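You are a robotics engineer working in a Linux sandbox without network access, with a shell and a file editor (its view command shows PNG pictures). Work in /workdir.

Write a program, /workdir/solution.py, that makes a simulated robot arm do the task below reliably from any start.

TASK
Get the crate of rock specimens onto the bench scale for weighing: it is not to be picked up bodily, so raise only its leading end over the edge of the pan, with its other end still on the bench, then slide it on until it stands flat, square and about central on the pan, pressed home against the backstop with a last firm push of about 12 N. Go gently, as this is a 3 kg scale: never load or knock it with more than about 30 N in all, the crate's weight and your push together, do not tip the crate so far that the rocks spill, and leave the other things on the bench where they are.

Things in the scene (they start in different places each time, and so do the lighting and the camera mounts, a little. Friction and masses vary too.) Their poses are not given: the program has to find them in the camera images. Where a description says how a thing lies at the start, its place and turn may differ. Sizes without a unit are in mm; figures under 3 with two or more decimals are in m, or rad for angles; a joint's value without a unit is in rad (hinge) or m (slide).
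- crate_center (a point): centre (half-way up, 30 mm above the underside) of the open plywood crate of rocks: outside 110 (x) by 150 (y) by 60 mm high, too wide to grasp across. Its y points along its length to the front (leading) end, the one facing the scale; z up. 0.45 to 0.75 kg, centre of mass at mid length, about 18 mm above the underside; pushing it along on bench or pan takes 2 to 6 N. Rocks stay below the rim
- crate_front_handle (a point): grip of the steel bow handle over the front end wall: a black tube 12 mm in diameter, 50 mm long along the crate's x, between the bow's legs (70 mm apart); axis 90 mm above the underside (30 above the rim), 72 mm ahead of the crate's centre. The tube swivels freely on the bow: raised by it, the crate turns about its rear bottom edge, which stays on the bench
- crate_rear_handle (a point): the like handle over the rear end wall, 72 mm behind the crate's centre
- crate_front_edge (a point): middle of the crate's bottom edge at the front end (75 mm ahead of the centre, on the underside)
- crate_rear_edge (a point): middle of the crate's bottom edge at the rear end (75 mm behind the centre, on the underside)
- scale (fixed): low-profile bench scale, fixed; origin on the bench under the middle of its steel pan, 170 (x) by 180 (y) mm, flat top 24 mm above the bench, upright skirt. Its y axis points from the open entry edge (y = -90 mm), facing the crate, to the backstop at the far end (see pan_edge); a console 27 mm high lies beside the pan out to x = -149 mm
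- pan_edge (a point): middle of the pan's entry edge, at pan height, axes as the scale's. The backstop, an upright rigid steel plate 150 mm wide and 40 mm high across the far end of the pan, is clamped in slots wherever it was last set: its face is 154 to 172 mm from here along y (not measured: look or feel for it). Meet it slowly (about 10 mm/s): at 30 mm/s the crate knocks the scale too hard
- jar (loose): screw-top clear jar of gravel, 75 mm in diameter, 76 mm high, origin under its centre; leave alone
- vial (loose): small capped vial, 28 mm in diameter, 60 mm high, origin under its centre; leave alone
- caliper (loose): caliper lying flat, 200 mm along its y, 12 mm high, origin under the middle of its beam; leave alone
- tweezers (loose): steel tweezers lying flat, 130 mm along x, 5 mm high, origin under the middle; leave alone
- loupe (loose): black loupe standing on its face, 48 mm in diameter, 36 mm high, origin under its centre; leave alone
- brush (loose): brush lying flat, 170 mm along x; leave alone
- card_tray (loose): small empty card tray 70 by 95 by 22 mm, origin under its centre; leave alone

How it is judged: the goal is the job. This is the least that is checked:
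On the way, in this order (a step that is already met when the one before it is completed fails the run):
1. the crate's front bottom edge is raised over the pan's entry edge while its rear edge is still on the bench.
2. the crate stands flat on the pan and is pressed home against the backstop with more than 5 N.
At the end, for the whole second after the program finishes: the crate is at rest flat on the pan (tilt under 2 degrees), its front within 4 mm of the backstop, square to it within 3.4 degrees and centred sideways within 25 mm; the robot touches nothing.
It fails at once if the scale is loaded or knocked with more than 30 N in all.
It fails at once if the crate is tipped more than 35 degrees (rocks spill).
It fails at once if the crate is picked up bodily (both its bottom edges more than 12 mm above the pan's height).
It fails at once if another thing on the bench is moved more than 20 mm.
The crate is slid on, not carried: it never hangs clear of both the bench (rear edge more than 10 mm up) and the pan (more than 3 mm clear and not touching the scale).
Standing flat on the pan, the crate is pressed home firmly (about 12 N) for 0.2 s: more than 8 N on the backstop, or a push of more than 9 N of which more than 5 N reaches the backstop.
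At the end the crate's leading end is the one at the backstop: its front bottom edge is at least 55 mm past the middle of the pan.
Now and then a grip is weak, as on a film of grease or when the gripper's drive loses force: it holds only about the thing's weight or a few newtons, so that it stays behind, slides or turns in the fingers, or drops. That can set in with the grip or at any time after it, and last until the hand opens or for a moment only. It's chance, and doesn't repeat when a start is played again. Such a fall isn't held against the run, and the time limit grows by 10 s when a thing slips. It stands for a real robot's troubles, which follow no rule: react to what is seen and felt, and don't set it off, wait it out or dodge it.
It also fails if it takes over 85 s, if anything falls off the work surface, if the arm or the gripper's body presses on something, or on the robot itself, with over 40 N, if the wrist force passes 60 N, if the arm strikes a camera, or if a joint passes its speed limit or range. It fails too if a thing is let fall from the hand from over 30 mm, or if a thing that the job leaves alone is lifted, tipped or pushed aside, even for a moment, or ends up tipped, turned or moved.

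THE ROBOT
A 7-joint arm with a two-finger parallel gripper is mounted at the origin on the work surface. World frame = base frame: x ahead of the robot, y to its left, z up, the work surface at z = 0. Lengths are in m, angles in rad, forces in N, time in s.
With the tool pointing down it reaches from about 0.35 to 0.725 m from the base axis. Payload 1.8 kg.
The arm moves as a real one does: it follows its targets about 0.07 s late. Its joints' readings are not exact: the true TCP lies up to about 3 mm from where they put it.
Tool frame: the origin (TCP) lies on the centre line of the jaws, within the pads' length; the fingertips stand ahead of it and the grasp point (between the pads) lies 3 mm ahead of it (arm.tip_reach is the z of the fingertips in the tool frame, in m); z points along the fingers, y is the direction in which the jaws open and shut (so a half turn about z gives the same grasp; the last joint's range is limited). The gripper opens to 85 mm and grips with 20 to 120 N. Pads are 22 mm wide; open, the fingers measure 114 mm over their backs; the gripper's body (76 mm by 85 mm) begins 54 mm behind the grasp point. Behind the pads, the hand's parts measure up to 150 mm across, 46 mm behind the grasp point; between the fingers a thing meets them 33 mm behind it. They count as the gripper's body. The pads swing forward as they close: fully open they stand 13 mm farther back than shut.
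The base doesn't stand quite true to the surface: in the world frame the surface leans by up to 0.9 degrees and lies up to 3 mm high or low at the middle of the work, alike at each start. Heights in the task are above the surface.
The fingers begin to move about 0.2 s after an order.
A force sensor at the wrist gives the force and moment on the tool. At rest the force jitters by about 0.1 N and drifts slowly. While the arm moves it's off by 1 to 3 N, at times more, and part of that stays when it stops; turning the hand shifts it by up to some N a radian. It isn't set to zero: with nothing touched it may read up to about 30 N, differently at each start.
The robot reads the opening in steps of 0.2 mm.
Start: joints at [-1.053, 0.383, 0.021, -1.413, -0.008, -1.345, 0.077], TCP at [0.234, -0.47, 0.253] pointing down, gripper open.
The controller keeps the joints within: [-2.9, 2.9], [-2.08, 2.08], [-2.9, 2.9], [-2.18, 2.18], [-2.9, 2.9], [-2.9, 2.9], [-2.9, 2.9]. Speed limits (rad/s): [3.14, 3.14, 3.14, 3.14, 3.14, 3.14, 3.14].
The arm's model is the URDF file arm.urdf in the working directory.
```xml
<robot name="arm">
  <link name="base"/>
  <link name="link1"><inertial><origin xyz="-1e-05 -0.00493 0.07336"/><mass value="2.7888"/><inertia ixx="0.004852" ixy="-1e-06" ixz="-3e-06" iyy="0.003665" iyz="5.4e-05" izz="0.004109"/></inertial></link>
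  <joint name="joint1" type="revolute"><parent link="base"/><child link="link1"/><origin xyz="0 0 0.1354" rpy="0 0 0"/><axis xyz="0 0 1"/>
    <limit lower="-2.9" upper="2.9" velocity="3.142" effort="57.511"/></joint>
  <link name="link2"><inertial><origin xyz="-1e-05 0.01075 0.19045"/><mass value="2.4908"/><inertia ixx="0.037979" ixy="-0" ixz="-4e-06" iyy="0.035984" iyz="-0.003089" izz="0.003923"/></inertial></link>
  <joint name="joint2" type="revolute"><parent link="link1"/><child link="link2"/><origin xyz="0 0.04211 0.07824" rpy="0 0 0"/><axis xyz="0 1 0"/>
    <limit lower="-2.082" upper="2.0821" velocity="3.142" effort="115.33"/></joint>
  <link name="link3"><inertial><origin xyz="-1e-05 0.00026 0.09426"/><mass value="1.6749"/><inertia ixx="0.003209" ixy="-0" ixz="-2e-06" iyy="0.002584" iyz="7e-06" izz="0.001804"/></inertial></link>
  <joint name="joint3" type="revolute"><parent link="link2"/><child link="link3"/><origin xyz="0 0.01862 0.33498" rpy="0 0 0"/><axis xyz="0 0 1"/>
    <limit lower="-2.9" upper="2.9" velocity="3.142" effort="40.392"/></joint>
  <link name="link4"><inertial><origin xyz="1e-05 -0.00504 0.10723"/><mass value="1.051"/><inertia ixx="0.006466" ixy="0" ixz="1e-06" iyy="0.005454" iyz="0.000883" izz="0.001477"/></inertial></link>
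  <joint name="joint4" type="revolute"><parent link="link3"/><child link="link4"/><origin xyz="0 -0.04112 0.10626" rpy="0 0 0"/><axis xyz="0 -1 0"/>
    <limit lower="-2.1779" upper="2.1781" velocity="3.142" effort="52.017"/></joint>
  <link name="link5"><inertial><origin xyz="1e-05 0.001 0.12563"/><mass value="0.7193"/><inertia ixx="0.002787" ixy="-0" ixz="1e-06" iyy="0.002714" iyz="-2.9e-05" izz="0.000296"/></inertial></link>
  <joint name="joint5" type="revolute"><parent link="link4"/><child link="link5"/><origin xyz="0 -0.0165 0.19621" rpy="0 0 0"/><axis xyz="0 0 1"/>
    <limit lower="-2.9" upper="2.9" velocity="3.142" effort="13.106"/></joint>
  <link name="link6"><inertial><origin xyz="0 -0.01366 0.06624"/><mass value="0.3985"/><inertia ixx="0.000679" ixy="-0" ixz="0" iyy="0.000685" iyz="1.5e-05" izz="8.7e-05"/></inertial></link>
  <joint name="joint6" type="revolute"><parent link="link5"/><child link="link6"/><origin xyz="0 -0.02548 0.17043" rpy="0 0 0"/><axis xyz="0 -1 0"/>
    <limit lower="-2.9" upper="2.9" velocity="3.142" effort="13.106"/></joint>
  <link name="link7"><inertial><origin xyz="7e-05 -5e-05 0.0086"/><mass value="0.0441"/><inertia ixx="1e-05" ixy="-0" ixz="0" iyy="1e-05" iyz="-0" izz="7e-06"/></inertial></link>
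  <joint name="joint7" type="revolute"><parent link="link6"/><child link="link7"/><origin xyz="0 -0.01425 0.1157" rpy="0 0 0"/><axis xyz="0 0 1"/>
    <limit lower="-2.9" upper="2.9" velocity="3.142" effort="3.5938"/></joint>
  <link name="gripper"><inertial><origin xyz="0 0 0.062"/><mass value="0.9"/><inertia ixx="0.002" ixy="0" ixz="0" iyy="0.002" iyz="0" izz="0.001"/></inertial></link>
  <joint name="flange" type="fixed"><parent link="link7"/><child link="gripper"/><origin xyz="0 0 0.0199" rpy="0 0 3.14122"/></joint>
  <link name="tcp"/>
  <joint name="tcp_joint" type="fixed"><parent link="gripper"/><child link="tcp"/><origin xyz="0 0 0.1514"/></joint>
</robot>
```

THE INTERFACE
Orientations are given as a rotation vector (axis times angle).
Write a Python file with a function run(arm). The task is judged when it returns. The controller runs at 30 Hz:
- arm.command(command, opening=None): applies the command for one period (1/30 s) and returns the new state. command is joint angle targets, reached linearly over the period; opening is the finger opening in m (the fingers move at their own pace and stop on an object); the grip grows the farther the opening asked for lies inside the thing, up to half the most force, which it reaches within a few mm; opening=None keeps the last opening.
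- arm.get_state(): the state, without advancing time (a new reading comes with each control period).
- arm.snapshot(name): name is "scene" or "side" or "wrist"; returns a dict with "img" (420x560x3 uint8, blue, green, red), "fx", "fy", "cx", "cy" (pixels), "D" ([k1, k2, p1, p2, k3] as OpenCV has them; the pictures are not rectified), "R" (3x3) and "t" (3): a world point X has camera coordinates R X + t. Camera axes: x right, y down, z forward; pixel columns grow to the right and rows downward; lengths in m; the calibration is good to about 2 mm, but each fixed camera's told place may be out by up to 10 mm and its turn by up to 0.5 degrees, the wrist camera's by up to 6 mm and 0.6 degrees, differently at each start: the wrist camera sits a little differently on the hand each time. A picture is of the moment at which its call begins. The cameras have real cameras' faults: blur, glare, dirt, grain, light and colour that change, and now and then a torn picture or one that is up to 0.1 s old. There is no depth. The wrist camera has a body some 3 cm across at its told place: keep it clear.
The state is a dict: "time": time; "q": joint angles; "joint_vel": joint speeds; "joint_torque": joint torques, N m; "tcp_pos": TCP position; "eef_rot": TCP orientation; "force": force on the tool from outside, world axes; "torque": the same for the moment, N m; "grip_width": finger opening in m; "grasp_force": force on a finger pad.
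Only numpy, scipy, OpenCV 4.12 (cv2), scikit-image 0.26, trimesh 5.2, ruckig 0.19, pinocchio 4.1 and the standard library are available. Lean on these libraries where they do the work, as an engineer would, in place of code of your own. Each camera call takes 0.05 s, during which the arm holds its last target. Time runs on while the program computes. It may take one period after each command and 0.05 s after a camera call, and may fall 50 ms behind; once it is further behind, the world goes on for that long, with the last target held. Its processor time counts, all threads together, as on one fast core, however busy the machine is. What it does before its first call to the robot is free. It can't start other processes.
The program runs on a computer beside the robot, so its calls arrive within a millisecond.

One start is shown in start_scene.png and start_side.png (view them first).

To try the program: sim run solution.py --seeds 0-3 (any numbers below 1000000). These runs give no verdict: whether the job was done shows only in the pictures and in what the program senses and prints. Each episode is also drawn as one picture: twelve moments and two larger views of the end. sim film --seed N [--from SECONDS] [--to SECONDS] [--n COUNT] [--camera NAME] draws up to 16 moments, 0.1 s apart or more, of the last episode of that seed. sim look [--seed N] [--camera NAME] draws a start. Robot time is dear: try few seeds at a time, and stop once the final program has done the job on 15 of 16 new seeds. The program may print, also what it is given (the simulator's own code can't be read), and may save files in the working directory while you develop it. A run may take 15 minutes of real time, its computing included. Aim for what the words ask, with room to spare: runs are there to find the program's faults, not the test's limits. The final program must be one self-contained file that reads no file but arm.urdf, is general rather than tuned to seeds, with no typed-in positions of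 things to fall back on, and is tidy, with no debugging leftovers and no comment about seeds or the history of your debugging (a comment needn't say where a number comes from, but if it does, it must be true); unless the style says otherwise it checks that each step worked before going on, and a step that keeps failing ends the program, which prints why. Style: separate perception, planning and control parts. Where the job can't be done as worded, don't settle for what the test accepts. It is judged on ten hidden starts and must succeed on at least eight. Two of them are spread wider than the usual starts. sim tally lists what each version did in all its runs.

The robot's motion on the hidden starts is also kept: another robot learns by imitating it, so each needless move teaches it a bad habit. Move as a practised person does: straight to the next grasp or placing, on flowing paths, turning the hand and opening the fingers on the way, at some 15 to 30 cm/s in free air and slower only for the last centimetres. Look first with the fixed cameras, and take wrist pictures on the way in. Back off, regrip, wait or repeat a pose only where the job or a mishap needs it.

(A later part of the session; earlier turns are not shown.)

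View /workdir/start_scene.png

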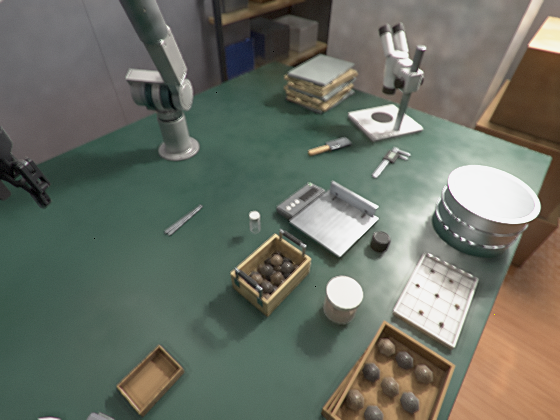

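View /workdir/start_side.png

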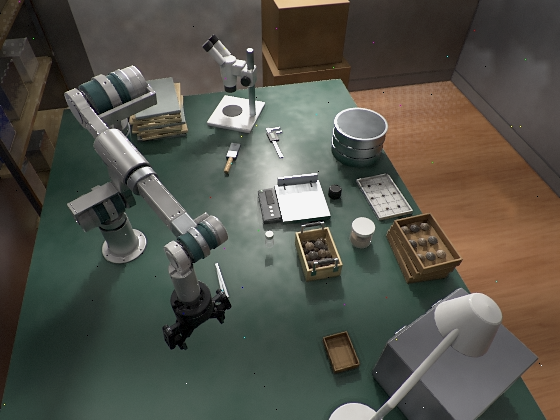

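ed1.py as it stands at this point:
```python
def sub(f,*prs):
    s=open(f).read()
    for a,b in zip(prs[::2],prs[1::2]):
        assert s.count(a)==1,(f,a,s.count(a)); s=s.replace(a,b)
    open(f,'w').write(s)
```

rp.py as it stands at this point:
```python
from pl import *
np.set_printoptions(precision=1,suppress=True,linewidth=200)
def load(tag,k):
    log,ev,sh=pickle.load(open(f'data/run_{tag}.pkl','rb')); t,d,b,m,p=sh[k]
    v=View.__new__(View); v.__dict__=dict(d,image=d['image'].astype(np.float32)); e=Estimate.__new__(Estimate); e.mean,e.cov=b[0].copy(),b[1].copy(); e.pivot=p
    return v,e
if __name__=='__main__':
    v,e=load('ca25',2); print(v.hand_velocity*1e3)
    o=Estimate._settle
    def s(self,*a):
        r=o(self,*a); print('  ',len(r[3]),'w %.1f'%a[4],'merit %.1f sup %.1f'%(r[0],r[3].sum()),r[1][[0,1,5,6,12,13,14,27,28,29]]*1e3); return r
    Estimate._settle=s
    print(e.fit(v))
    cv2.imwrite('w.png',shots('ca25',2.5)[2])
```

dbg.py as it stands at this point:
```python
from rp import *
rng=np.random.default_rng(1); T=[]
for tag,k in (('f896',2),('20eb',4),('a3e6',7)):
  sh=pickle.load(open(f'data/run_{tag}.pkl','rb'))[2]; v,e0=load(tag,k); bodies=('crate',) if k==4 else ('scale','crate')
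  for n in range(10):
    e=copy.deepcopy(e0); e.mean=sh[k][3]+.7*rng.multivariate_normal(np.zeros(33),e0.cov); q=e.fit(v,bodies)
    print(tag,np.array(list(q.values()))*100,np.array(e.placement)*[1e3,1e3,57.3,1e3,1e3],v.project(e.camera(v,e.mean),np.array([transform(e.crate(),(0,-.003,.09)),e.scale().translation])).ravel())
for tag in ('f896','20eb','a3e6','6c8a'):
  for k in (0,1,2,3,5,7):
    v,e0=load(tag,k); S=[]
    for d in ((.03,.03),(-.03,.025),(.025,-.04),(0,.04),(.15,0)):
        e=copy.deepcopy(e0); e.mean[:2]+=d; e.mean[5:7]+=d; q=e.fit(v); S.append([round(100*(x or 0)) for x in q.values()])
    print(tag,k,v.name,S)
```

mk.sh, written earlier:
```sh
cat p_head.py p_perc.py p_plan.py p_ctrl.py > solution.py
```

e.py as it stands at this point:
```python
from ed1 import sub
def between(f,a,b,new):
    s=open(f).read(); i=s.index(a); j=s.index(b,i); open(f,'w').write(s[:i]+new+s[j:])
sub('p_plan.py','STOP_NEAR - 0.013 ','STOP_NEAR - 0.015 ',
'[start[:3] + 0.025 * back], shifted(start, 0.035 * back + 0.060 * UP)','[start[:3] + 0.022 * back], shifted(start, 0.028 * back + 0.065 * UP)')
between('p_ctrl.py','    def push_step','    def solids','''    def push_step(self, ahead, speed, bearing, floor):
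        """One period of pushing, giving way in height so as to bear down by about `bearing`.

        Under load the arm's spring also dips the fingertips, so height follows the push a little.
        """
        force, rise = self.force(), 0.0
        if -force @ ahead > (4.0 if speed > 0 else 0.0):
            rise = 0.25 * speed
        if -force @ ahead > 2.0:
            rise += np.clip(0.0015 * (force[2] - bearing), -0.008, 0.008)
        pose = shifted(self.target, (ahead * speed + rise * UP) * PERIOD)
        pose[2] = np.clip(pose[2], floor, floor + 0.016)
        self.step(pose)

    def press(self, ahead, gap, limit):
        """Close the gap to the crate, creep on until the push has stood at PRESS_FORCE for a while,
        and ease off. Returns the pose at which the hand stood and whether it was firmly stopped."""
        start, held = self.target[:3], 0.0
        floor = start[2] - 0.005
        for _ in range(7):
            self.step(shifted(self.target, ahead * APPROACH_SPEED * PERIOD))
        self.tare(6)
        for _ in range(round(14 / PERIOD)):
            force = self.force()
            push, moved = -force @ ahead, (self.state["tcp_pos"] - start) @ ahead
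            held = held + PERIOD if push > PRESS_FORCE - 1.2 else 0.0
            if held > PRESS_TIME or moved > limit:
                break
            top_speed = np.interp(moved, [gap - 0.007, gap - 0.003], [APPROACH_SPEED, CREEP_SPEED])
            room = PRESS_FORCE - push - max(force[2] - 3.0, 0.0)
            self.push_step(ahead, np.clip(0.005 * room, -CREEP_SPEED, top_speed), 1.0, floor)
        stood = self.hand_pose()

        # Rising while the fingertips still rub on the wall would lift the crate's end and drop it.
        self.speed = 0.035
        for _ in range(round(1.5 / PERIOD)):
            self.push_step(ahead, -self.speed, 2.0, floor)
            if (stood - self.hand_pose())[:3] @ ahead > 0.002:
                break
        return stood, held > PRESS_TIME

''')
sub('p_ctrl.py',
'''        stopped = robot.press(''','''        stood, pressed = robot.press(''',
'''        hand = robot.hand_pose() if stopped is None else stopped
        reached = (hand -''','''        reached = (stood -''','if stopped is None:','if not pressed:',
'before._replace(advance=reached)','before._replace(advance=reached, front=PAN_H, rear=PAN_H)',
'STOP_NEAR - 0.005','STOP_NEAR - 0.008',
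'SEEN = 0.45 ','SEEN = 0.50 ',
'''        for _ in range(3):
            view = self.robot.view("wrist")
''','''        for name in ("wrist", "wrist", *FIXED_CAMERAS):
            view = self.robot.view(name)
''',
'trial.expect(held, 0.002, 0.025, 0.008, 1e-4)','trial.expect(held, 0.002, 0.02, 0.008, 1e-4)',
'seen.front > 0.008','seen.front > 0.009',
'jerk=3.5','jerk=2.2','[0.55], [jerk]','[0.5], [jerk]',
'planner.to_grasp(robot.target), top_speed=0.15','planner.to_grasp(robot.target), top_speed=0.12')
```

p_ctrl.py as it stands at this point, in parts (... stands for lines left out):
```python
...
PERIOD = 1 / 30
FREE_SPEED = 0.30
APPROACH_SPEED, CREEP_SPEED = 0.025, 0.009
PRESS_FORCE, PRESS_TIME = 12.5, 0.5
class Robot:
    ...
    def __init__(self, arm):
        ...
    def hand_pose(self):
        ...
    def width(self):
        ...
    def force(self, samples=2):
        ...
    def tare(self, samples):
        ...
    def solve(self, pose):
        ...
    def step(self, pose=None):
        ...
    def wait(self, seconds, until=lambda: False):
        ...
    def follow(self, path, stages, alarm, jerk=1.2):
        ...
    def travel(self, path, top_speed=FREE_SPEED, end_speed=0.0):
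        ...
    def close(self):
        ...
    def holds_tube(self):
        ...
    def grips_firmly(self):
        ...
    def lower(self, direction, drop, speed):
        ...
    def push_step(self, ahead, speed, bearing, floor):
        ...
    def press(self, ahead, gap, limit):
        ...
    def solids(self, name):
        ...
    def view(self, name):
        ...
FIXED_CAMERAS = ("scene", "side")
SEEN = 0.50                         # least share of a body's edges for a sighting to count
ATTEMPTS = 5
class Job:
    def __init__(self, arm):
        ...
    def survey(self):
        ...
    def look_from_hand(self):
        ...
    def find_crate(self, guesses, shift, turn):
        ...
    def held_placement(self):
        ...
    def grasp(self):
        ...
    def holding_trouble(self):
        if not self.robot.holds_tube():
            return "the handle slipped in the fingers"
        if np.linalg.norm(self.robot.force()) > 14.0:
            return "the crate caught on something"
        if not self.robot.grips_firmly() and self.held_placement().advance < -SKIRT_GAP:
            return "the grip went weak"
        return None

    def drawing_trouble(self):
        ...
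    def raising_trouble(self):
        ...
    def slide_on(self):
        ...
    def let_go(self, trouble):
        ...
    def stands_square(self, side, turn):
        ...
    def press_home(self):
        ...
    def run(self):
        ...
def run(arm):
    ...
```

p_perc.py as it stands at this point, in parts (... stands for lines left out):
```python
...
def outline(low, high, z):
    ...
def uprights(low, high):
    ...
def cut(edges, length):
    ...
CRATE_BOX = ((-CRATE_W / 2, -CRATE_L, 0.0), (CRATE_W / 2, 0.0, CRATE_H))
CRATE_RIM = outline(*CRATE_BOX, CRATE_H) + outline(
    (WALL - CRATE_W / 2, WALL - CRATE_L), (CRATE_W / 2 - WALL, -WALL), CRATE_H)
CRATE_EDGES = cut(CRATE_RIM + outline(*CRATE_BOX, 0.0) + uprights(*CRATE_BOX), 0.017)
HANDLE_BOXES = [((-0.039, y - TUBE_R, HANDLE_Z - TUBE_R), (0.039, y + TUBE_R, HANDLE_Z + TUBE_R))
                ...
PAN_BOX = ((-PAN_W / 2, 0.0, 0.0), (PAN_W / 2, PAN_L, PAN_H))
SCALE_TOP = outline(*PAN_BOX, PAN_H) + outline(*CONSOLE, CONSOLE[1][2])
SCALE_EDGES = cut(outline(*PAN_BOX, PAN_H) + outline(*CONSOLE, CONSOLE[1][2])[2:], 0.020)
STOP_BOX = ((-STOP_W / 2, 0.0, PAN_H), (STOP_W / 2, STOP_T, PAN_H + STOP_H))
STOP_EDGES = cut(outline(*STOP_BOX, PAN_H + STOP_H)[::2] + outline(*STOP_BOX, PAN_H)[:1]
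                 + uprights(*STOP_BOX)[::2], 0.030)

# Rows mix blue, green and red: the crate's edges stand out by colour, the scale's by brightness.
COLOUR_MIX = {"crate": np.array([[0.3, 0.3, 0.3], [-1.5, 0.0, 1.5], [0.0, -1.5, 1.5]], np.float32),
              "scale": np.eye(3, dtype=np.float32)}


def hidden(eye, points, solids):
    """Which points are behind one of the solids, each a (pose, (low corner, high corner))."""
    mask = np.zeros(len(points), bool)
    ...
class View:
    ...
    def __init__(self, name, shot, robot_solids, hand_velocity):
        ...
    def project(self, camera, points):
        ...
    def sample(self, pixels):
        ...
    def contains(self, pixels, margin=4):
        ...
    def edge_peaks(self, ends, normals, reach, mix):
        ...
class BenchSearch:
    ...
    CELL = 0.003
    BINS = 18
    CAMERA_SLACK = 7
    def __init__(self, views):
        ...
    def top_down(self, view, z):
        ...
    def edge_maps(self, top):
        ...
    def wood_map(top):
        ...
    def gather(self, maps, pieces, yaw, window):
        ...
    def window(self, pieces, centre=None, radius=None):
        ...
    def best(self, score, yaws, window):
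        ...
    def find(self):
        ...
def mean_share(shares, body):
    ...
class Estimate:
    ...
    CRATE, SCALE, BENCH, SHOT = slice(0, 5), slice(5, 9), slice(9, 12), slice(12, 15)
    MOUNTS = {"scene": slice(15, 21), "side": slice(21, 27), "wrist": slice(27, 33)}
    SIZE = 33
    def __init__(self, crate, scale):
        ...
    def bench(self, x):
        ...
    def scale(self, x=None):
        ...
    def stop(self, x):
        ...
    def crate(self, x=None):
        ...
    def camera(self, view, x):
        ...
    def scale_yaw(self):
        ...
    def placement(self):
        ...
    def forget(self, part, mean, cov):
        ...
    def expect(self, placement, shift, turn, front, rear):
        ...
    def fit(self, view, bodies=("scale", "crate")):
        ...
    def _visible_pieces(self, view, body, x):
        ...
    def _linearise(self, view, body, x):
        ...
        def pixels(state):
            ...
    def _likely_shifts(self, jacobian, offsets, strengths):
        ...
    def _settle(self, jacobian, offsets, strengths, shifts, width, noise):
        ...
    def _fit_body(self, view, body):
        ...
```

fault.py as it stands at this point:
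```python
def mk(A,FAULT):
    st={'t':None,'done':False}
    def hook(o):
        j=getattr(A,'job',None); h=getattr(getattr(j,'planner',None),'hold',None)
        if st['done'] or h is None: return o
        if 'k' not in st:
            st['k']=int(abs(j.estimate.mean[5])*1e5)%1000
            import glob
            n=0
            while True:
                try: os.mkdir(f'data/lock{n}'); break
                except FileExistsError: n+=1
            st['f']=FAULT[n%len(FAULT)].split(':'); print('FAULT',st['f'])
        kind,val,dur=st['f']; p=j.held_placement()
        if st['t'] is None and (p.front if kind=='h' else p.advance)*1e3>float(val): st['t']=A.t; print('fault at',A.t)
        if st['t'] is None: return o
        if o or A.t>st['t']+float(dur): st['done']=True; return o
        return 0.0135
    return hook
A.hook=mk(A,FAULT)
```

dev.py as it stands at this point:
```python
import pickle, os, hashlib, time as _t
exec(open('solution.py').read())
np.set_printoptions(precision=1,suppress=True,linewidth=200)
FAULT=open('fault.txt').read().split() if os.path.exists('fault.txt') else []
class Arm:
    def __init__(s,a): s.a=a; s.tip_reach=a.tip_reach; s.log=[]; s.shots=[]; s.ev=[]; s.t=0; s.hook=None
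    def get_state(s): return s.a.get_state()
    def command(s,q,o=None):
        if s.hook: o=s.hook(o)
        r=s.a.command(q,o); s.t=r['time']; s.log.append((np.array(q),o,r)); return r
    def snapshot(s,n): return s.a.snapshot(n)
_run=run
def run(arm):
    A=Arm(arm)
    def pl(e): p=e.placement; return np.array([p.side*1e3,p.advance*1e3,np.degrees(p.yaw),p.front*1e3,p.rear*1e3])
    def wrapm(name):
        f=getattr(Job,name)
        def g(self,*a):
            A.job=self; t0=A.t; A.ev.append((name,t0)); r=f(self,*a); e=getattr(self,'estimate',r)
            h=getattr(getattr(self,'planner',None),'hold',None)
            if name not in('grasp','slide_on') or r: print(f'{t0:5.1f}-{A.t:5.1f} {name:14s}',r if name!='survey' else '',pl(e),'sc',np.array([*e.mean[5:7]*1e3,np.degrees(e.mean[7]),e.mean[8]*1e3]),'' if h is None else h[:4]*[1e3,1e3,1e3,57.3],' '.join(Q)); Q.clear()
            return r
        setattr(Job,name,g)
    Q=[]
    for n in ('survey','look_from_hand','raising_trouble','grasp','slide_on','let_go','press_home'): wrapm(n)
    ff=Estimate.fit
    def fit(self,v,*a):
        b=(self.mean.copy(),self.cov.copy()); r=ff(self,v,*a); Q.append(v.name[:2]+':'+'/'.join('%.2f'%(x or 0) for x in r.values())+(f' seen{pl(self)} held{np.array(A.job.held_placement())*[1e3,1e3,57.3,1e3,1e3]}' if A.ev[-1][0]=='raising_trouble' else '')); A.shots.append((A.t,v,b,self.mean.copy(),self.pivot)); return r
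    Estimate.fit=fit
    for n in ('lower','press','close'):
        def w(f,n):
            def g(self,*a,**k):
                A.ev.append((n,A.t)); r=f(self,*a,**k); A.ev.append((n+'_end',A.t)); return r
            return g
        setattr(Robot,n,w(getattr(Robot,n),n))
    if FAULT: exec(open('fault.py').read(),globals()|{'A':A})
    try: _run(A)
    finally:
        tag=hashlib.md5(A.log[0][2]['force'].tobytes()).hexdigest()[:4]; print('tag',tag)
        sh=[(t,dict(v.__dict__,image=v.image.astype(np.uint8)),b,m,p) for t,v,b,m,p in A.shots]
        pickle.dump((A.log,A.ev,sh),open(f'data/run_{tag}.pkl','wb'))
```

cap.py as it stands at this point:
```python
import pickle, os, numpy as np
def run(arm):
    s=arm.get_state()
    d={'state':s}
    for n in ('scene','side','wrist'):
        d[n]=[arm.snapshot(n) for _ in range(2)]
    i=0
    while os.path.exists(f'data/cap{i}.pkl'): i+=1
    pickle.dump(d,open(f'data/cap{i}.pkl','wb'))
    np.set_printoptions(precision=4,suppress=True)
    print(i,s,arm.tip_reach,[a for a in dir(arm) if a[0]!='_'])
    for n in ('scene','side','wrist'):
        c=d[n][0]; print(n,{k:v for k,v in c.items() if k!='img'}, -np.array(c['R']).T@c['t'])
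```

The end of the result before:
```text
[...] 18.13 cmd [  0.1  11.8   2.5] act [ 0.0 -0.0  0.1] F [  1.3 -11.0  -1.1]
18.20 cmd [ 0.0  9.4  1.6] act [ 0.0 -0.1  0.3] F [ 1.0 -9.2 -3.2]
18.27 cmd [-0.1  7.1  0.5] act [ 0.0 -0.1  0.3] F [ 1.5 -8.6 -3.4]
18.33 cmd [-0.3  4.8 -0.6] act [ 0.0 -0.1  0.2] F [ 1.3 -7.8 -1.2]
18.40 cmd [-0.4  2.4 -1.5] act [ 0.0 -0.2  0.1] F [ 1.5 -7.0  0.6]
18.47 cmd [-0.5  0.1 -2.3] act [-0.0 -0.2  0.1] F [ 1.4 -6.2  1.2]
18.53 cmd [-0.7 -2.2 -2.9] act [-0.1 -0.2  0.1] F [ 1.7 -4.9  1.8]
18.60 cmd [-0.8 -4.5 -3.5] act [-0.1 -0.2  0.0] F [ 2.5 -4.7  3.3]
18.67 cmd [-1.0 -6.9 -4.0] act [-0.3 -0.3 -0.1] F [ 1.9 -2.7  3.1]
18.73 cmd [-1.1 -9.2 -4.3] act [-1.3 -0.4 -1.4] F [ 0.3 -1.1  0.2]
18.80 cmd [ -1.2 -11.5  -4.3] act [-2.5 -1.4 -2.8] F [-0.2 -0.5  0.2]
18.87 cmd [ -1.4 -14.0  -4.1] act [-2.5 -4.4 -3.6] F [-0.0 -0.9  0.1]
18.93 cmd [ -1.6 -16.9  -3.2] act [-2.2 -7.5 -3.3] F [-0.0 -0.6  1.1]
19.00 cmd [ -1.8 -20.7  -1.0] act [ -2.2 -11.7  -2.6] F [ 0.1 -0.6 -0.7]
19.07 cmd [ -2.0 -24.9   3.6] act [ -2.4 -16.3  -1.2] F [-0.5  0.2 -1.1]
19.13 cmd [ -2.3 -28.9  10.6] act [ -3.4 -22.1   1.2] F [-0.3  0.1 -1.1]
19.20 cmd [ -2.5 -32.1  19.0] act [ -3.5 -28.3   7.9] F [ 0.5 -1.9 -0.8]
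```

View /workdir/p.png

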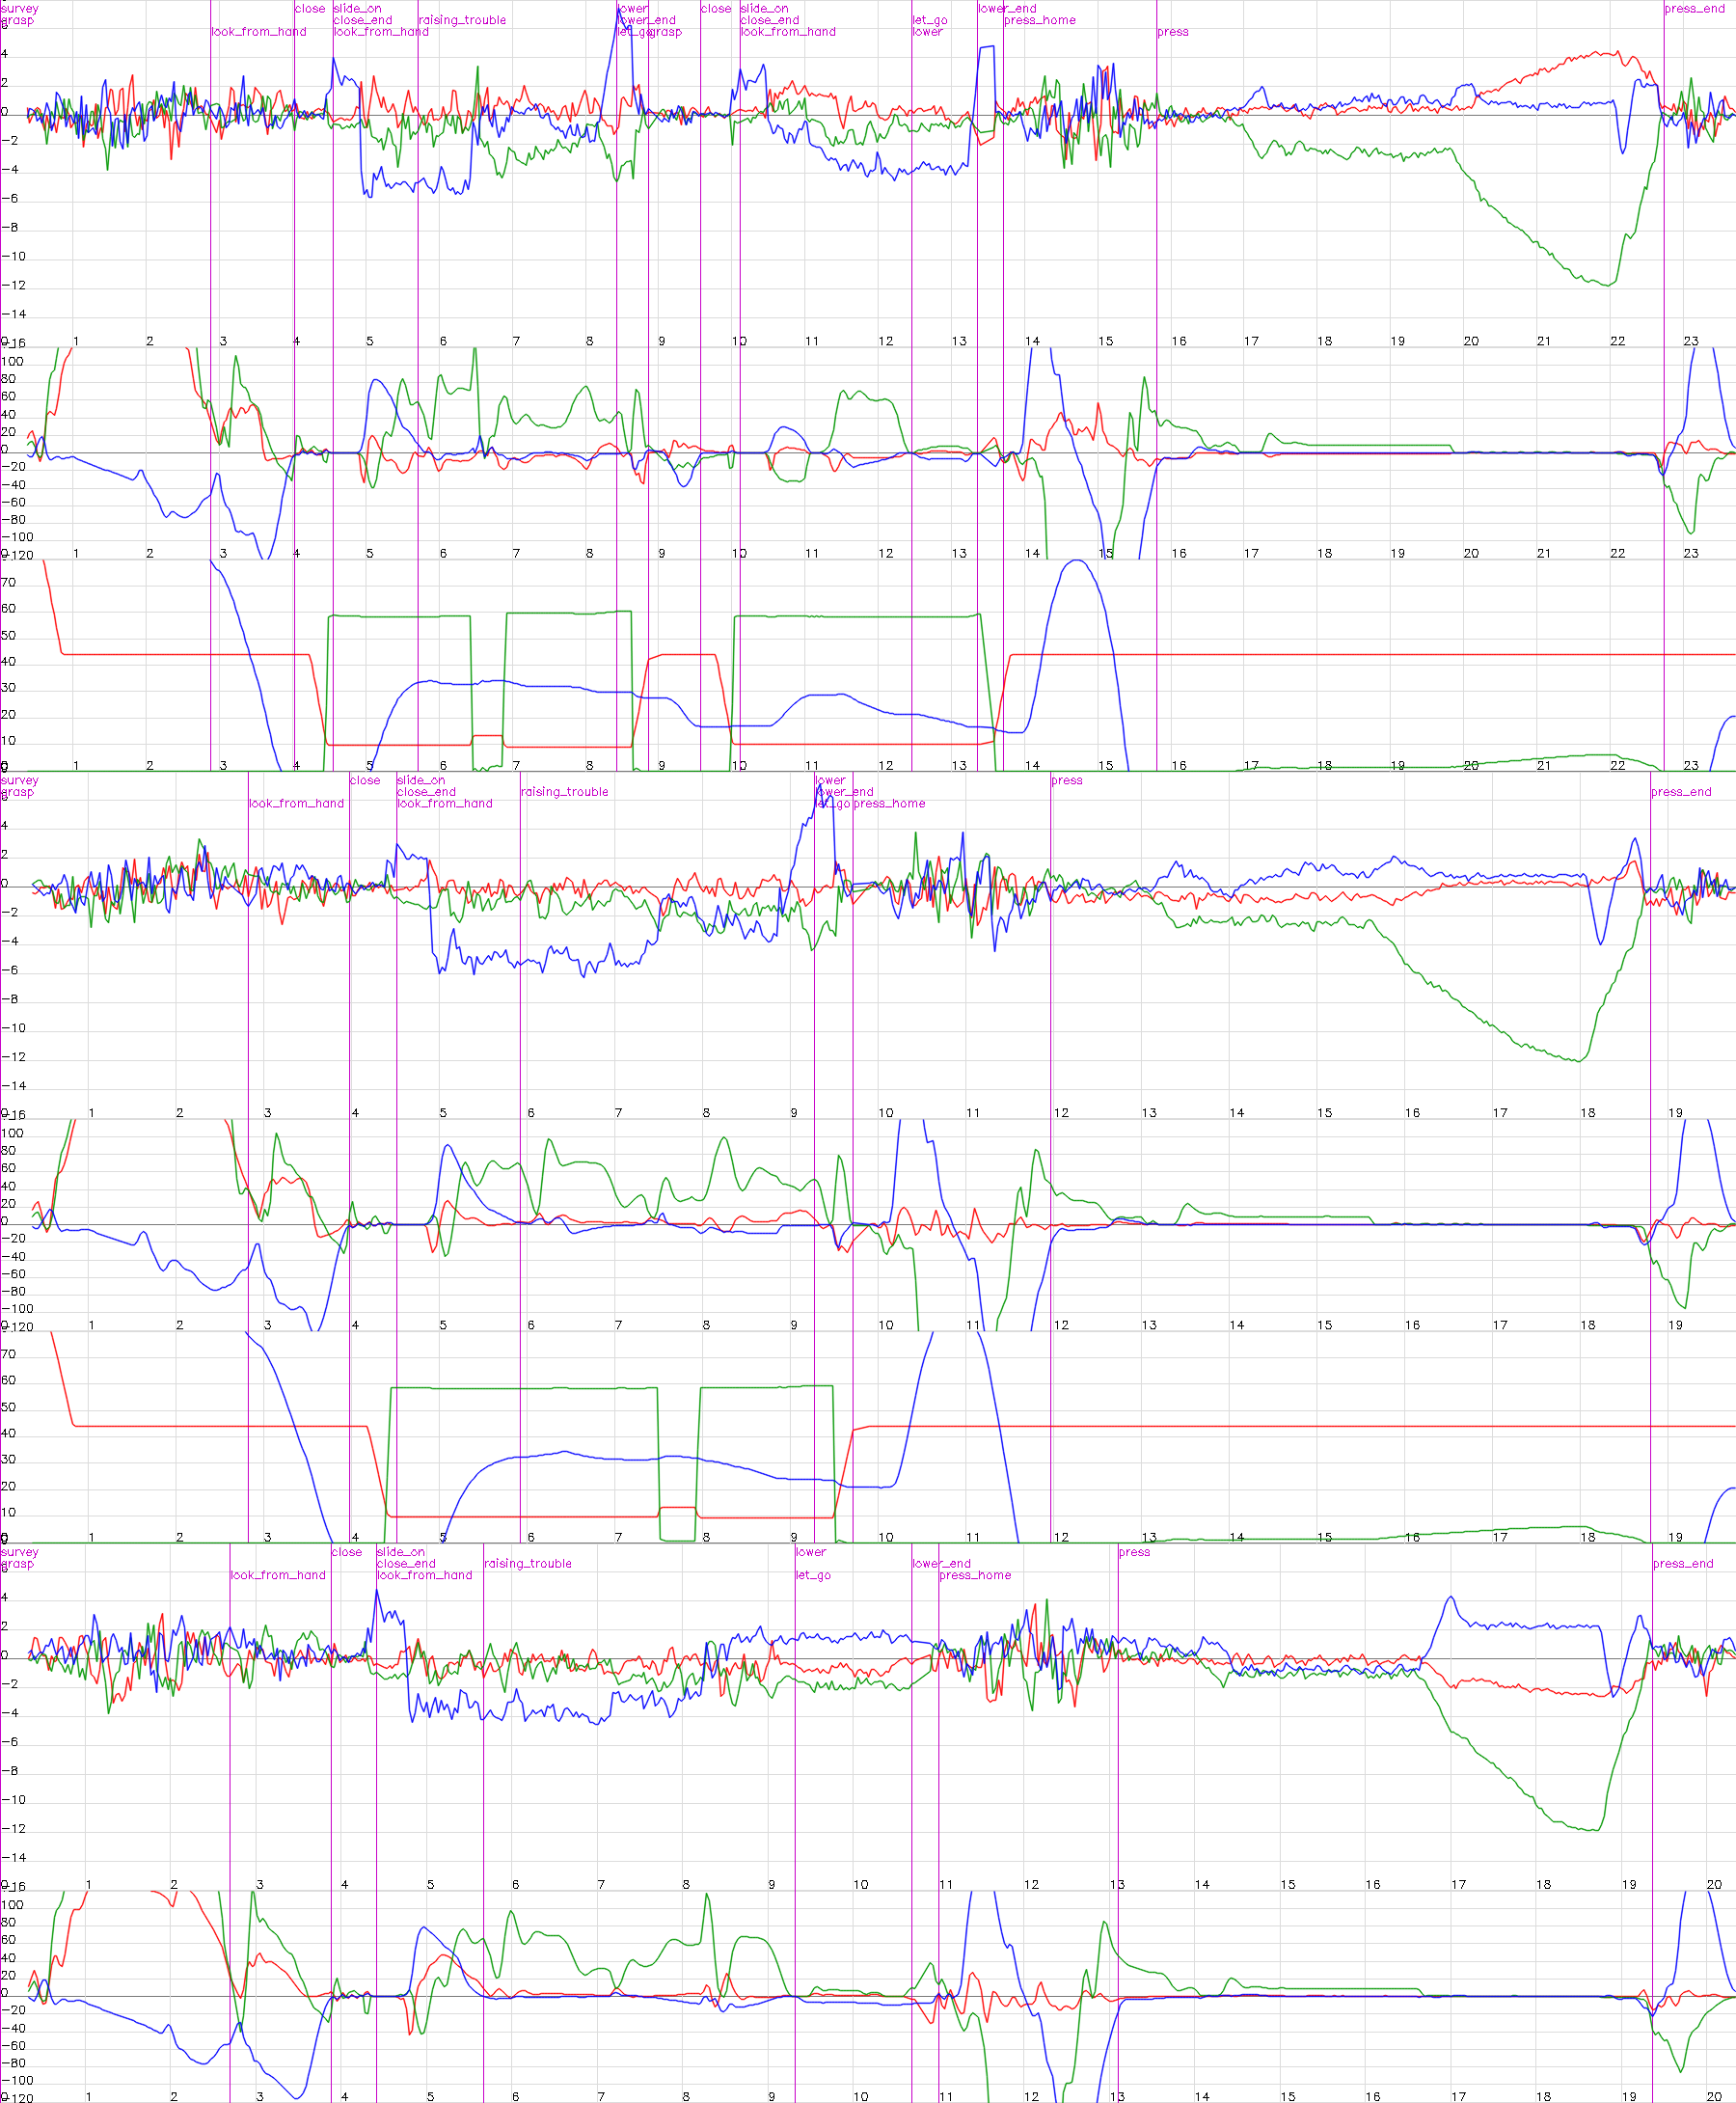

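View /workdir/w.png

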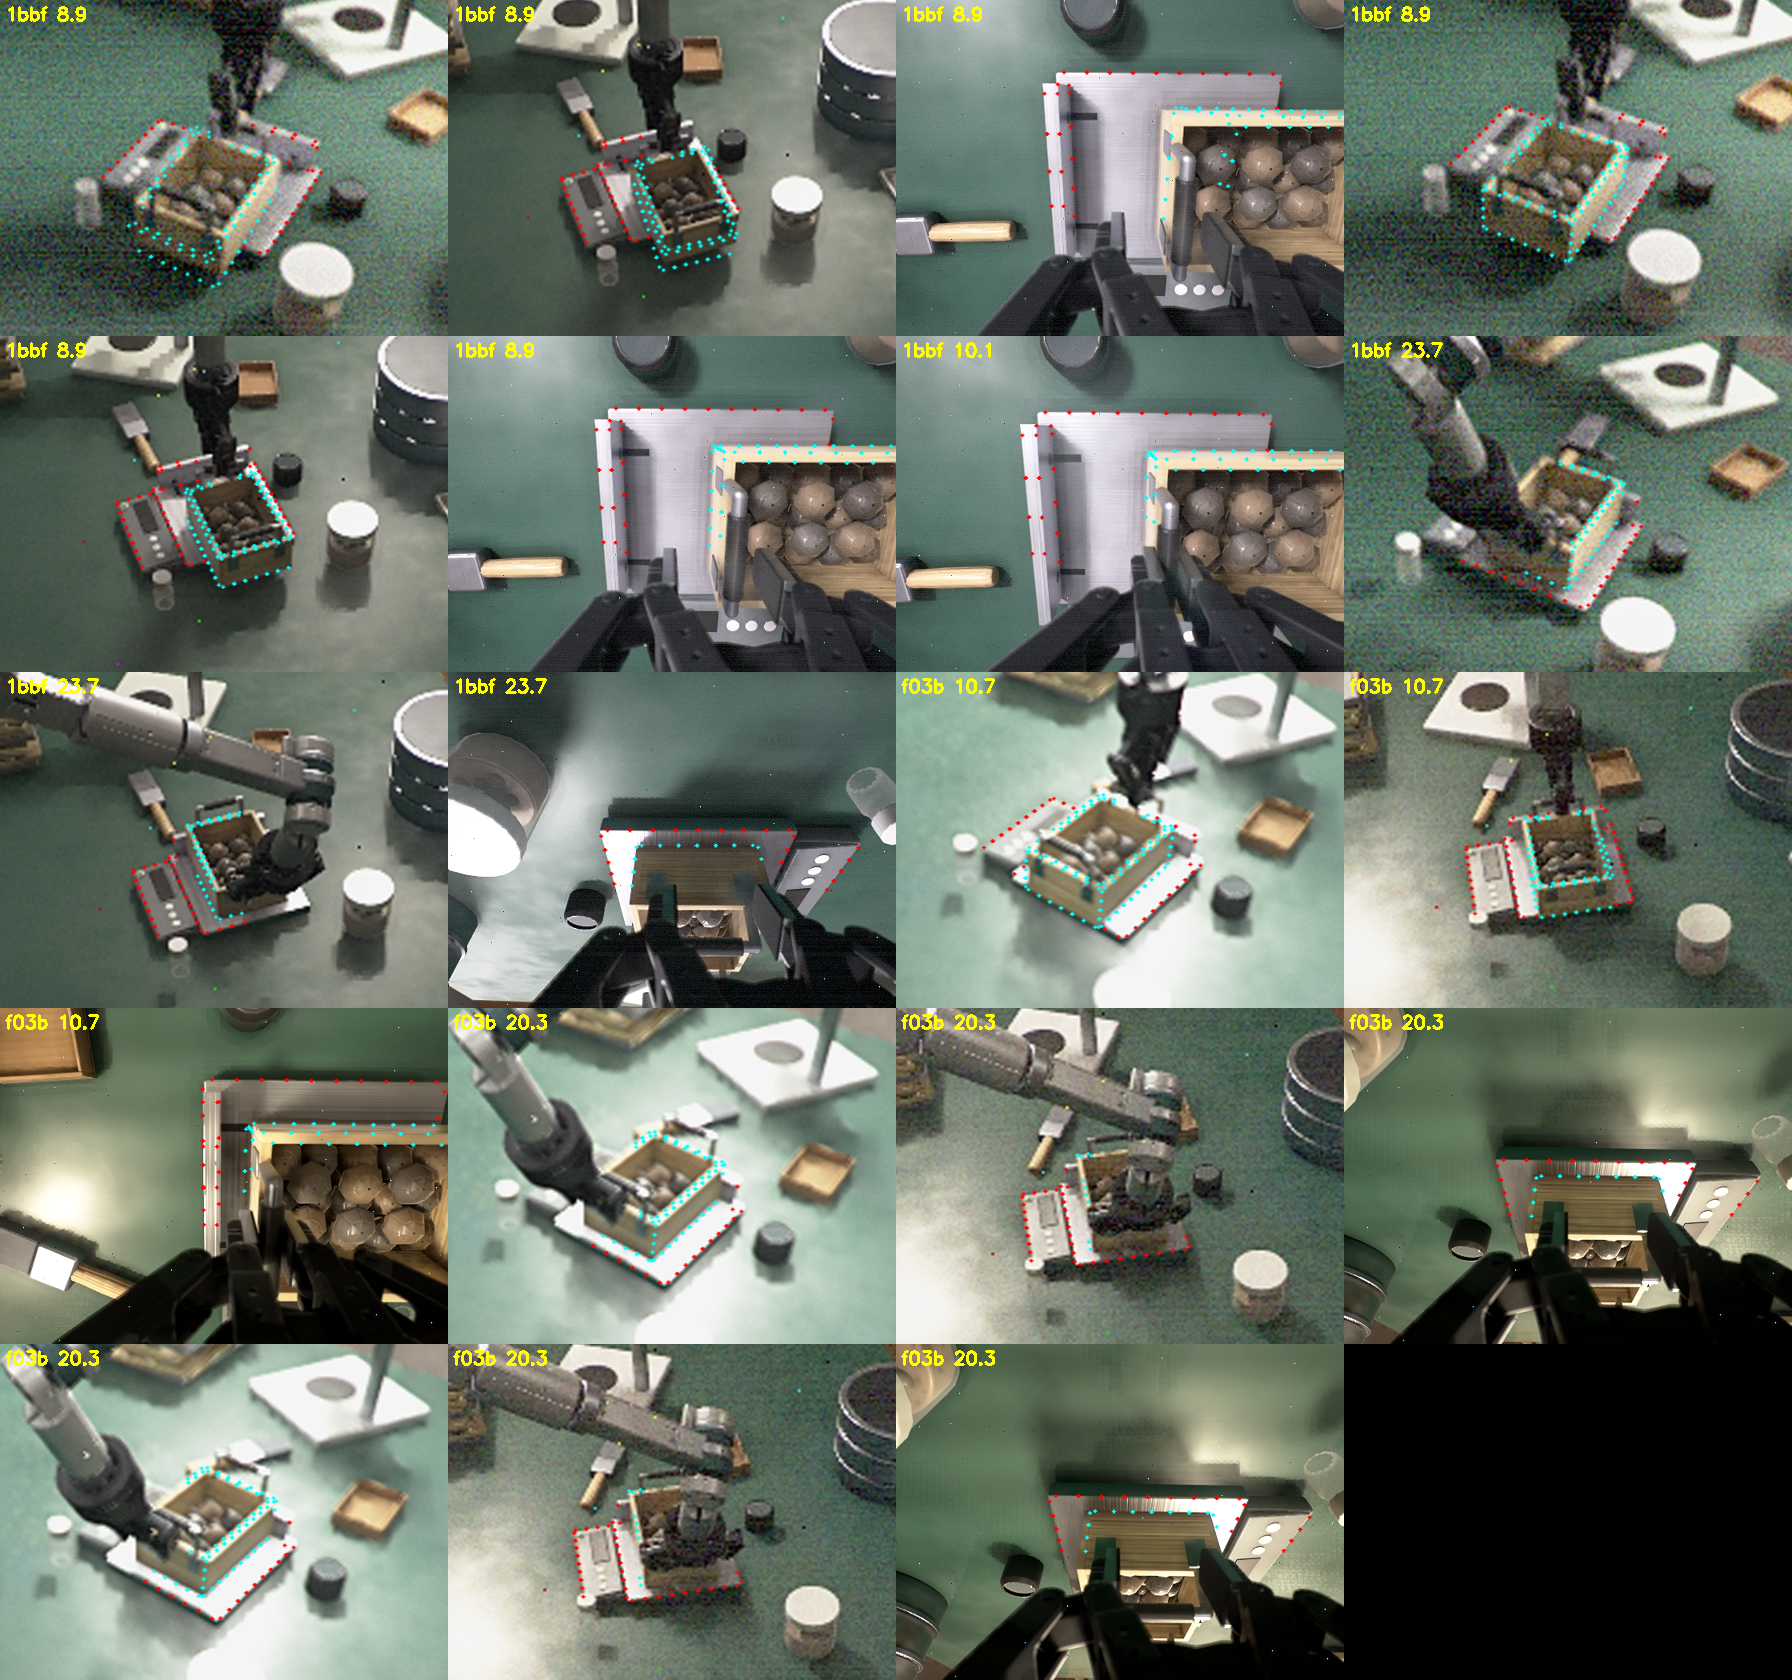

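```bash
cd /workdir; cat > e.py <<'E'
from ed1 import sub
sub('p_ctrl.py','SEEN = 0.50 ','SEEN = 0.42 ','.advance < -SKIRT_GAP:','.advance < -0.009:',
'''        self.speed = 0.035
''','''        self.speed = 0.035
        self.target = shifted(self.target, -0.0015 * UP)
''')
sub('p_perc.py','[[0.3, 0.3, 0.3]','[[0.4, 0.4, 0.4]')
sub('fault.py','kind,val,dur=','kind,val,dur,op=','return 0.0135','''A.fake=float(op)<15
        return float(op)/1e3''',"if st['done'] or h is None: return o","A.fake=False\n        if st['done'] or h is None: return o")
sub('dev.py',"s.t=r['time'];","r=dict(r,grasp_force=58.) if getattr(s,'fake',0) else r; s.t=r['time'];")
E
python3 e.py; sh mk.sh
cat > dbg.py <<'E'
from rp import *
for i in range(16):
    d=pickle.load(open(f'data/cap{i}.pkl','rb')); vs=[View(n,d[n][1],[],np.zeros(3)) for n in ('scene','side')]
    c,s=BenchSearch(vs).find(); row=[]
    for k in (0,1):
        # other camera blinded by noise
        w=copy.copy(vs[1-k]); w.image=(w.image*0+200+np.random.randn(420,560,3)*4).astype(np.float32)
        c2,s2=BenchSearch([vs[k],w]).find(); row+=[np.linalg.norm(c2[0]-c[0])*1e3,np.degrees(c2[1]-c[1]),np.linalg.norm(s2[0]-s[0])*1e3,np.degrees(s2[1]-s[1])]
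    print(i,np.round(row))
E
OMP_NUM_THREADS=1 python3 dbg.py
rm -rf data/lock*; echo "h:2:5:14 a:-30:0.5:20 a:-8:0.5:22 a:22:0.5:22 a:58:0.5:22" > fault.txt; sim run dev.py --seeds 18-22 | tee out.txt | cut -c1-260
```

```text
0 [ 7.  0. 12.  0.  4.  0.  7.  0.]
1 [ 3.  0.  4.  0.  0.  0. 16.  3.]
2 [7. 0. 7. 0. 6. 0. 8. 0.]
3 [3. 0. 3. 0. 3. 0. 0. 0.]
4 [ 6.  0.  0.  0.  3.  0. 12.  0.]
5 [6. 0. 8. 0. 3. 0. 7. 0.]
6 [4. 0. 4. 0. 3. 0. 6. 0.]
7 [3. 0. 8. 0. 3. 0. 3. 3.]
8 [3. 0. 4. 0. 3. 0. 7. 0.]
9 [11.  0. 11.  0.  9.  0. 12.  0.]
10 [4. 0. 4. 0. 4. 0. 9. 0.]
11 [3. 0. 9. 0. 9. 0. 7. 0.]
12 [11.  0.  3. -3.  9.  0. 11.  0.]
13 [3. 0. 4. 0. 3. 0. 4. 0.]
14 [ 6.  0.  7.  0.  9.  4. 10.  1.]
15 [3. 0. 9. 0. 4. 0. 6. 0.]
seed 18: ran (29.19 s, 0.26 s of it while the program computed)
  peaks (forces smoothed over 0.04 s; joint_speed as a share of its limit): {'wrist_N': 35.89, 'joint_speed': 0.32}
  printed:
      0.0-  0.0 survey          [ 25.2 -59.1   1.9   0.    0. ] sc [468.8   2.8  -8.6 170.2]  sc:0.72/0.74 si:0.84/0.86
      2.6-  2.6 look_from_hand True [ 26.8 -60.7   2.    0.    0. ] sc [464.7   0.7  -8.7 171.1]  wr:0.84/0.85
      4.2-  4.2 look_from_hand True [ 27.7 -58.7   1.7   0.    0. ] sc [463.6  -0.5  -8.7 171. ]  wr:0.94/0.87
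    FAULT ['h', '2', '5', '14']
    fault at 4.725
      5.5-  5.5 raising_trouble the raised crate could not be made out [ 27.7 -58.7   1.7   0.    0. ] sc [463.6  -0.5  -8.7 171. ] [ 0.8 -2.9  4.5  0.4] wr:0.35 seen[  6.7 -26.4   2.   38.6   0. ] held[  0.7 -19.6  -0.1  42.3   0. ] wr:0.29 seen[  5.8 -26.6  
      4.2-  5.5 slide_on       the raised crate could not be made out [ 27.7 -58.7   1.7   0.    0. ] sc [463.6  -0.5  -8.7 171. ] [ 0.8 -2.9  4.5  0.4] 
      5.5-  8.0 let_go         None [ 18.1 -29.8   2.6   0.   -0. ] sc [462.7  -0.2  -8.8 170.8] [ 0.8 -2.9  4.5  0.4] sc:0.54 si:0.71 wr:0.79/0.38
    Taking hold again: the raised crate could not be made out.
      8.0-  9.6 grasp          the fingers met something on the way to the handle [ 18.1 -29.8   2.6   0.   -0. ] sc [462.7  -0.2  -8.8 170.8]  
      9.6- 10.0 let_go         None [ 17.5 -44.8   3.4   0.2  -0.1] sc [462.8   0.3  -8.8 170.7]  sc:0.77 si:0.84 wr:0.82/0.88
    Taking hold again: the fingers met something on the way to the handle.
     12.0- 12.0 look_from_hand True [ 14.4 -39.    4.    0.2  -0.1] sc [463.3  -1.3  -8.8 170.7]  wr:0.86/0.87
     13.0- 13.0 raising_trouble None [ 14.4 -39.    4.    0.2  -0.1] sc [463.3  -1.3  -8.8 170.7] [ 3.6 -2.6  5.  -0.4] wr:0.87 seen[  2.1 -16.6  -0.   44.3  -0. ] held[  2.  -17.2  -0.1  43.    0. ]
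     16.6- 17.7 let_go         None [  1.9 140.6  -0.6  24.1  24. ] sc [463.   -1.4  -8.6 170.3] [ 3.6 -2.6  5.  -0.4] sc:0.75 si:0.69 wr:0.81/0.76
     17.7- 27.7 press_home     None [  1.5 169.2   0.2  24.1  24.1] sc [462.3  -2.3  -8.7 170.4] [ 3.6 -2.6  5.  -0.4] sc:0.66 si:0.00 wr:0.75/0.38
    The crate is on the scale, pressed home.
    tag e03f
seed 19: ran (23.77 s, 0.24 s of it while the program computed)
  peaks (forces smoothed over 0.04 s; joint_speed as a share of its limit): {'wrist_N': 11.83, 'joint_speed': 0.35}
  printed:
      0.0-  0.0 survey          [-12.7 -51.1   1.4   0.    0. ] sc [536.7  50.5  -8.6 158.9]  sc:0.75/0.76 si:0.79/0.80
      2.8-  2.8 look_from_hand True [-11.5 -54.2   1.3   0.    0. ] sc [537.2  53.2  -9.  158.9]  wr:0.89/0.78
      4.5-  4.5 look_from_hand True [-10.3 -53.6   1.    0.    0. ] sc [536.7  53.   -8.9 158.9]  wr:0.97/0.83
    FAULT ['a', '-30', '0.5', '20']
    fault at 5.4417
      5.5-  5.5 raising_trouble None [-10.3 -53.6   1.    0.    0. ] sc [536.7  53.   -8.9 158.9] [-0.3 -2.7  6.2  0.3] wr:0.83 seen[ -0.1 -16.3  -0.2  47.1  -0. ] held[ -0.5 -18.   -0.2  43.7   0. ]
      4.5-  5.7 slide_on       the grip went weak [-10.3 -53.6   1.    0.    0. ] sc [536.7  53.   -8.9 158.9] [-0.3 -2.7  6.2  0.3] 
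      5.7-  6.2 let_go         None [ -0.7 -10.1   0.4   0.1   0. ] sc [536.7  53.2  -8.9 158.8] [-0.3 -2.7  6.2  0.3] sc:0.76 si:0.75 wr:0.84/0.85 sc:0.63 si:0.61 wr:0.83/0.69
    Taking hold again: the grip went weak.
      7.8-  7.8 look_from_hand True [ 0.4 -7.7  0.   0.1  0. ] sc [536.3  52.5  -8.9 158.7]  wr:0.83/0.88
      9.1-  9.1 raising_trouble None [ 0.4 -7.7  0.   0.1  0. ] sc [536.3  52.5  -8.9 158.7] [-0.2 -3.   4.4  0.3] wr:0.83 seen[ -0.2 -13.4   0.1  43.5  -0. ] held[ -0.2 -13.8  -0.1  41.8   0. ]
     12.9- 13.9 let_go         None [ -0.4 140.4   0.1  24.1  23.9] sc [536.4  52.3  -8.9 158.2] [-0.2 -3.   4.4  0.3] sc:0.66 si:0.71 wr:0.84/0.85
     13.9- 22.3 press_home     None [ -1.3 156.2   0.6  24.1  24. ] sc [537.1  51.1  -8.9 158.1] [-0.2 -3.   4.4  0.3] sc:0.64 si:0.00 wr:0.82/0.80
    The crate is on the scale, pressed home.
    tag 170a
seed 20: ran (24.72 s, 0.2 s of it while the program computed)
  peaks (forces smoothed over 0.04 s; joint_speed as a share of its limit): {'wrist_N': 12.96, 'joint_speed': 0.37}
  printed:
      0.0-  0.0 survey          [-20.  -82.7  11.5   0.    0. ] sc [616.3 -96.1   0.2 169. ]  sc:0.85/0.84 si:0.86/0.86
      2.5-  2.5 look_from_hand True [-20.1 -83.   11.4   0.    0. ] sc [616.  -94.4   0.2 169. ]  wr:0.97/0.87
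      4.2-  4.2 look_from_hand True [-18.4 -84.8  10.9   0.   -0. ] sc [615.  -93.2   0.2 169.3]  wr:0.97/0.85
    FAULT ['a', '22', '0.5', '22']
      5.7-  5.7 raising_trouble None [-18.4 -84.8  10.9   0.   -0. ] sc [615.  -93.2   0.2 169.3] [-0.3  1.4  5.7 -0. ] wr:0.84 seen[  0.9 -17.1  -0.   46.1   0. ] held[  1.1 -18.   -0.   43.8   0. ]
    fault at 6.35
      4.2-  6.6 slide_on       the handle slipped in the fingers [-18.4 -84.8  10.9   0.   -0. ] sc [615.  -93.2   0.2 169.3] [-0.3  1.4  5.7 -0. ] 
      6.6-  7.0 let_go         None [ 0.2 43.3 -0.2 36.1  0.1] sc [614.7 -92.7   0.3 170.5] [-0.3  1.4  5.7 -0. ] sc:0.75 si:0.72 wr:0.76/0.83
    Taking hold again: the handle slipped in the fingers.
      8.2-  8.2 look_from_hand True [ 0.5 42.7 -0.1 36.1  0.1] sc [614.6 -92.5   0.4 170.3]  wr:0.79/0.84
     11.8- 12.6 let_go         None [  0.4 139.1  -0.4  24.1  24. ] sc [614.7 -92.3   0.4 170.2] [ 0.1  1.   5.  -0. ] sc:0.79 si:0.74 wr:0.80/0.83
     12.6- 23.3 press_home     None [ -1.2 169.1   0.1  24.1  24. ] sc [613.8 -92.    0.3 170.2] [ 0.1  1.   5.  -0. ] sc:0.73 si:0.82 wr:0.82/0.89
    The crate is on the scale, pressed home.
    tag 25c3
seed 21: ran (24.77 s, 0.26 s of it while the program computed)
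  peaks (forces smoothed over 0.04 s; joint_speed as a share of its limit): {'wrist_N': 12.36, 'joint_speed': 0.36}
  printed:
      0.0-  0.0 survey          [ 20.1 -42.3  -8.8   0.    0. ] sc [547.7  87.7  -8.  168.6]  sc:0.72/0.58 si:0.79/0.80
      3.0-  3.0 look_from_hand True [ 21.9 -43.2  -8.5   0.    0. ] sc [549.3  87.6  -8.5 168.6]  wr:0.92/0.84
      4.6-  4.6 look_from_hand True [ 21.3 -43.   -8.4   0.    0. ] sc [549.9  88.   -8.4 168.6]  wr:0.97/0.87
    FAULT ['a', '-8', '0.5', '22']
      5.8-  5.8 raising_trouble None [ 21.3 -43.   -8.4   0.    0. ] sc [549.9  88.   -8.4 168.6] [0.2 1.4 6.  0.3] wr:0.86 seen[  1.1 -19.8  -0.5  42.6   0. ] held[  1.  -20.3  -0.6  41.5   0. ]
    fault at 6.0417
      4.6-  6.3 slide_on       the handle slipped in the fingers [ 21.3 -43.   -8.4   0.    0. ] sc [549.9  88.   -8.4 168.6] [0.2 1.4 6.  0.3] 
      6.3-  6.7 let_go         None [-0.8 13.9 -0.4 27.6  0. ] sc [550.1  88.4  -8.3 168.9] [0.2 1.4 6.  0.3] sc:0.43 si:0.35 wr:0.85/0.27 sc:0.57 si:0.74 wr:0.85/0.85
    Taking hold again: the handle slipped in the fingers.
      8.0-  8.0 look_from_hand True [-0.5 13.4 -0.5 27.6  0. ] sc [550.1  88.5  -8.3 169.1]  wr:0.90/0.90
     12.3- 13.3 let_go         None [ -0.5 139.9  -0.   24.1  24. ] sc [550.4  88.5  -8.3 168.8] [-0.   1.7  5.   0.2] sc:0.50 si:0.72 wr:0.80/0.79
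     13.3- 23.3 press_home     None [ -1.6 168.3   0.6  24.1  24. ] sc [550.2  89.3  -8.4 168.8] [-0.   1.7  5.   0.2] sc:0.60 si:0.00 wr:0.87/0.82
    The crate is on the scale, pressed home.
    tag 9cff
seed 22: ran (24.57 s, 0.22 s of it while the program computed)
  peaks (forces smoothed over 0.04 s; joint_speed as a share of its limit): {'wrist_N': 11.66, 'joint_speed': 0.33}
  printed:
      0.0-  0.0 survey          [-10.3 -39.1   7.9  -0.    0. ] sc [595.9  38.7   2.6 170.2]  sc:0.63/0.72 si:0.75/0.81
      2.9-  2.9 look_from_hand True [-11.4 -41.5   7.9   0.    0. ] sc [597.9  38.3   2.9 171. ]  wr:0.82/0.79
      4.6-  4.6 look_from_hand True [-11.5 -42.1   7.8   0.    0. ] sc [598.4  38.8   2.9 171.3]  wr:0.92/0.88
    FAULT ['a', '58', '0.5', '22']
      5.7-  5.7 raising_trouble None [-11.5 -42.1   7.8   0.    0. ] sc [598.4  38.8   2.9 171.3] [-0.5 -1.7  6.5 -0.2] wr:0.85 seen[ -1.1 -20.7   0.6  43.1  -0. ] held[ -0.9 -21.9   0.6  40.3   0. ]
    fault at 7.0667
      4.6-  7.3 slide_on       the handle slipped in the fingers [-11.5 -42.1   7.8   0.    0. ] sc [598.4  38.8   2.9 171.3] [-0.5 -1.7  6.5 -0.2] 
      7.3-  7.8 let_go         None [-1.2 63.  -0.  44.4 -0. ] sc [598.6  39.    3.  171. ] [-0.5 -1.7  6.5 -0.2] sc:0.74 si:0.73 wr:0.82/0.82 sc:0.57 si:0.46 wr:0.82/0.49
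    Taking hold again: the handle slipped in the fingers.
      8.9-  8.9 look_from_hand True [-1.3 63.1  0.1 44.4  0. ] sc [598.6  38.9   3.  171. ]  wr:0.83/0.82
     11.7- 12.8 let_go         None [  0.8 141.1  -0.3  24.1  24. ] sc [598.9  38.8   3.  170.7] [ 0.5 -0.4  4.9 -0.1] sc:0.74 si:0.74 wr:0.84/0.79
     12.8- 23.1 press_home     None [  0.1 170.7  -0.2  24.   24.1] sc [600.3  37.7   3.  170.7] [ 0.5 -0.4  4.9 -0.1] sc:0.69 si:0.68 wr:0.77/0.50
    The crate is on the scale, pressed home.
    tag 635f
seed 18 drawn, picture: /workdir/pics/film_40_18.png
seed 19 drawn, picture: /workdir/pics/film_40_19.png
seed 20 drawn, picture: /workdir/pics/film_40_20.png
seed 21 drawn, picture: /workdir/pics/film_40_21.png
seed 22 drawn, picture: /workdir/pics/film_40_22.png
5 run
```

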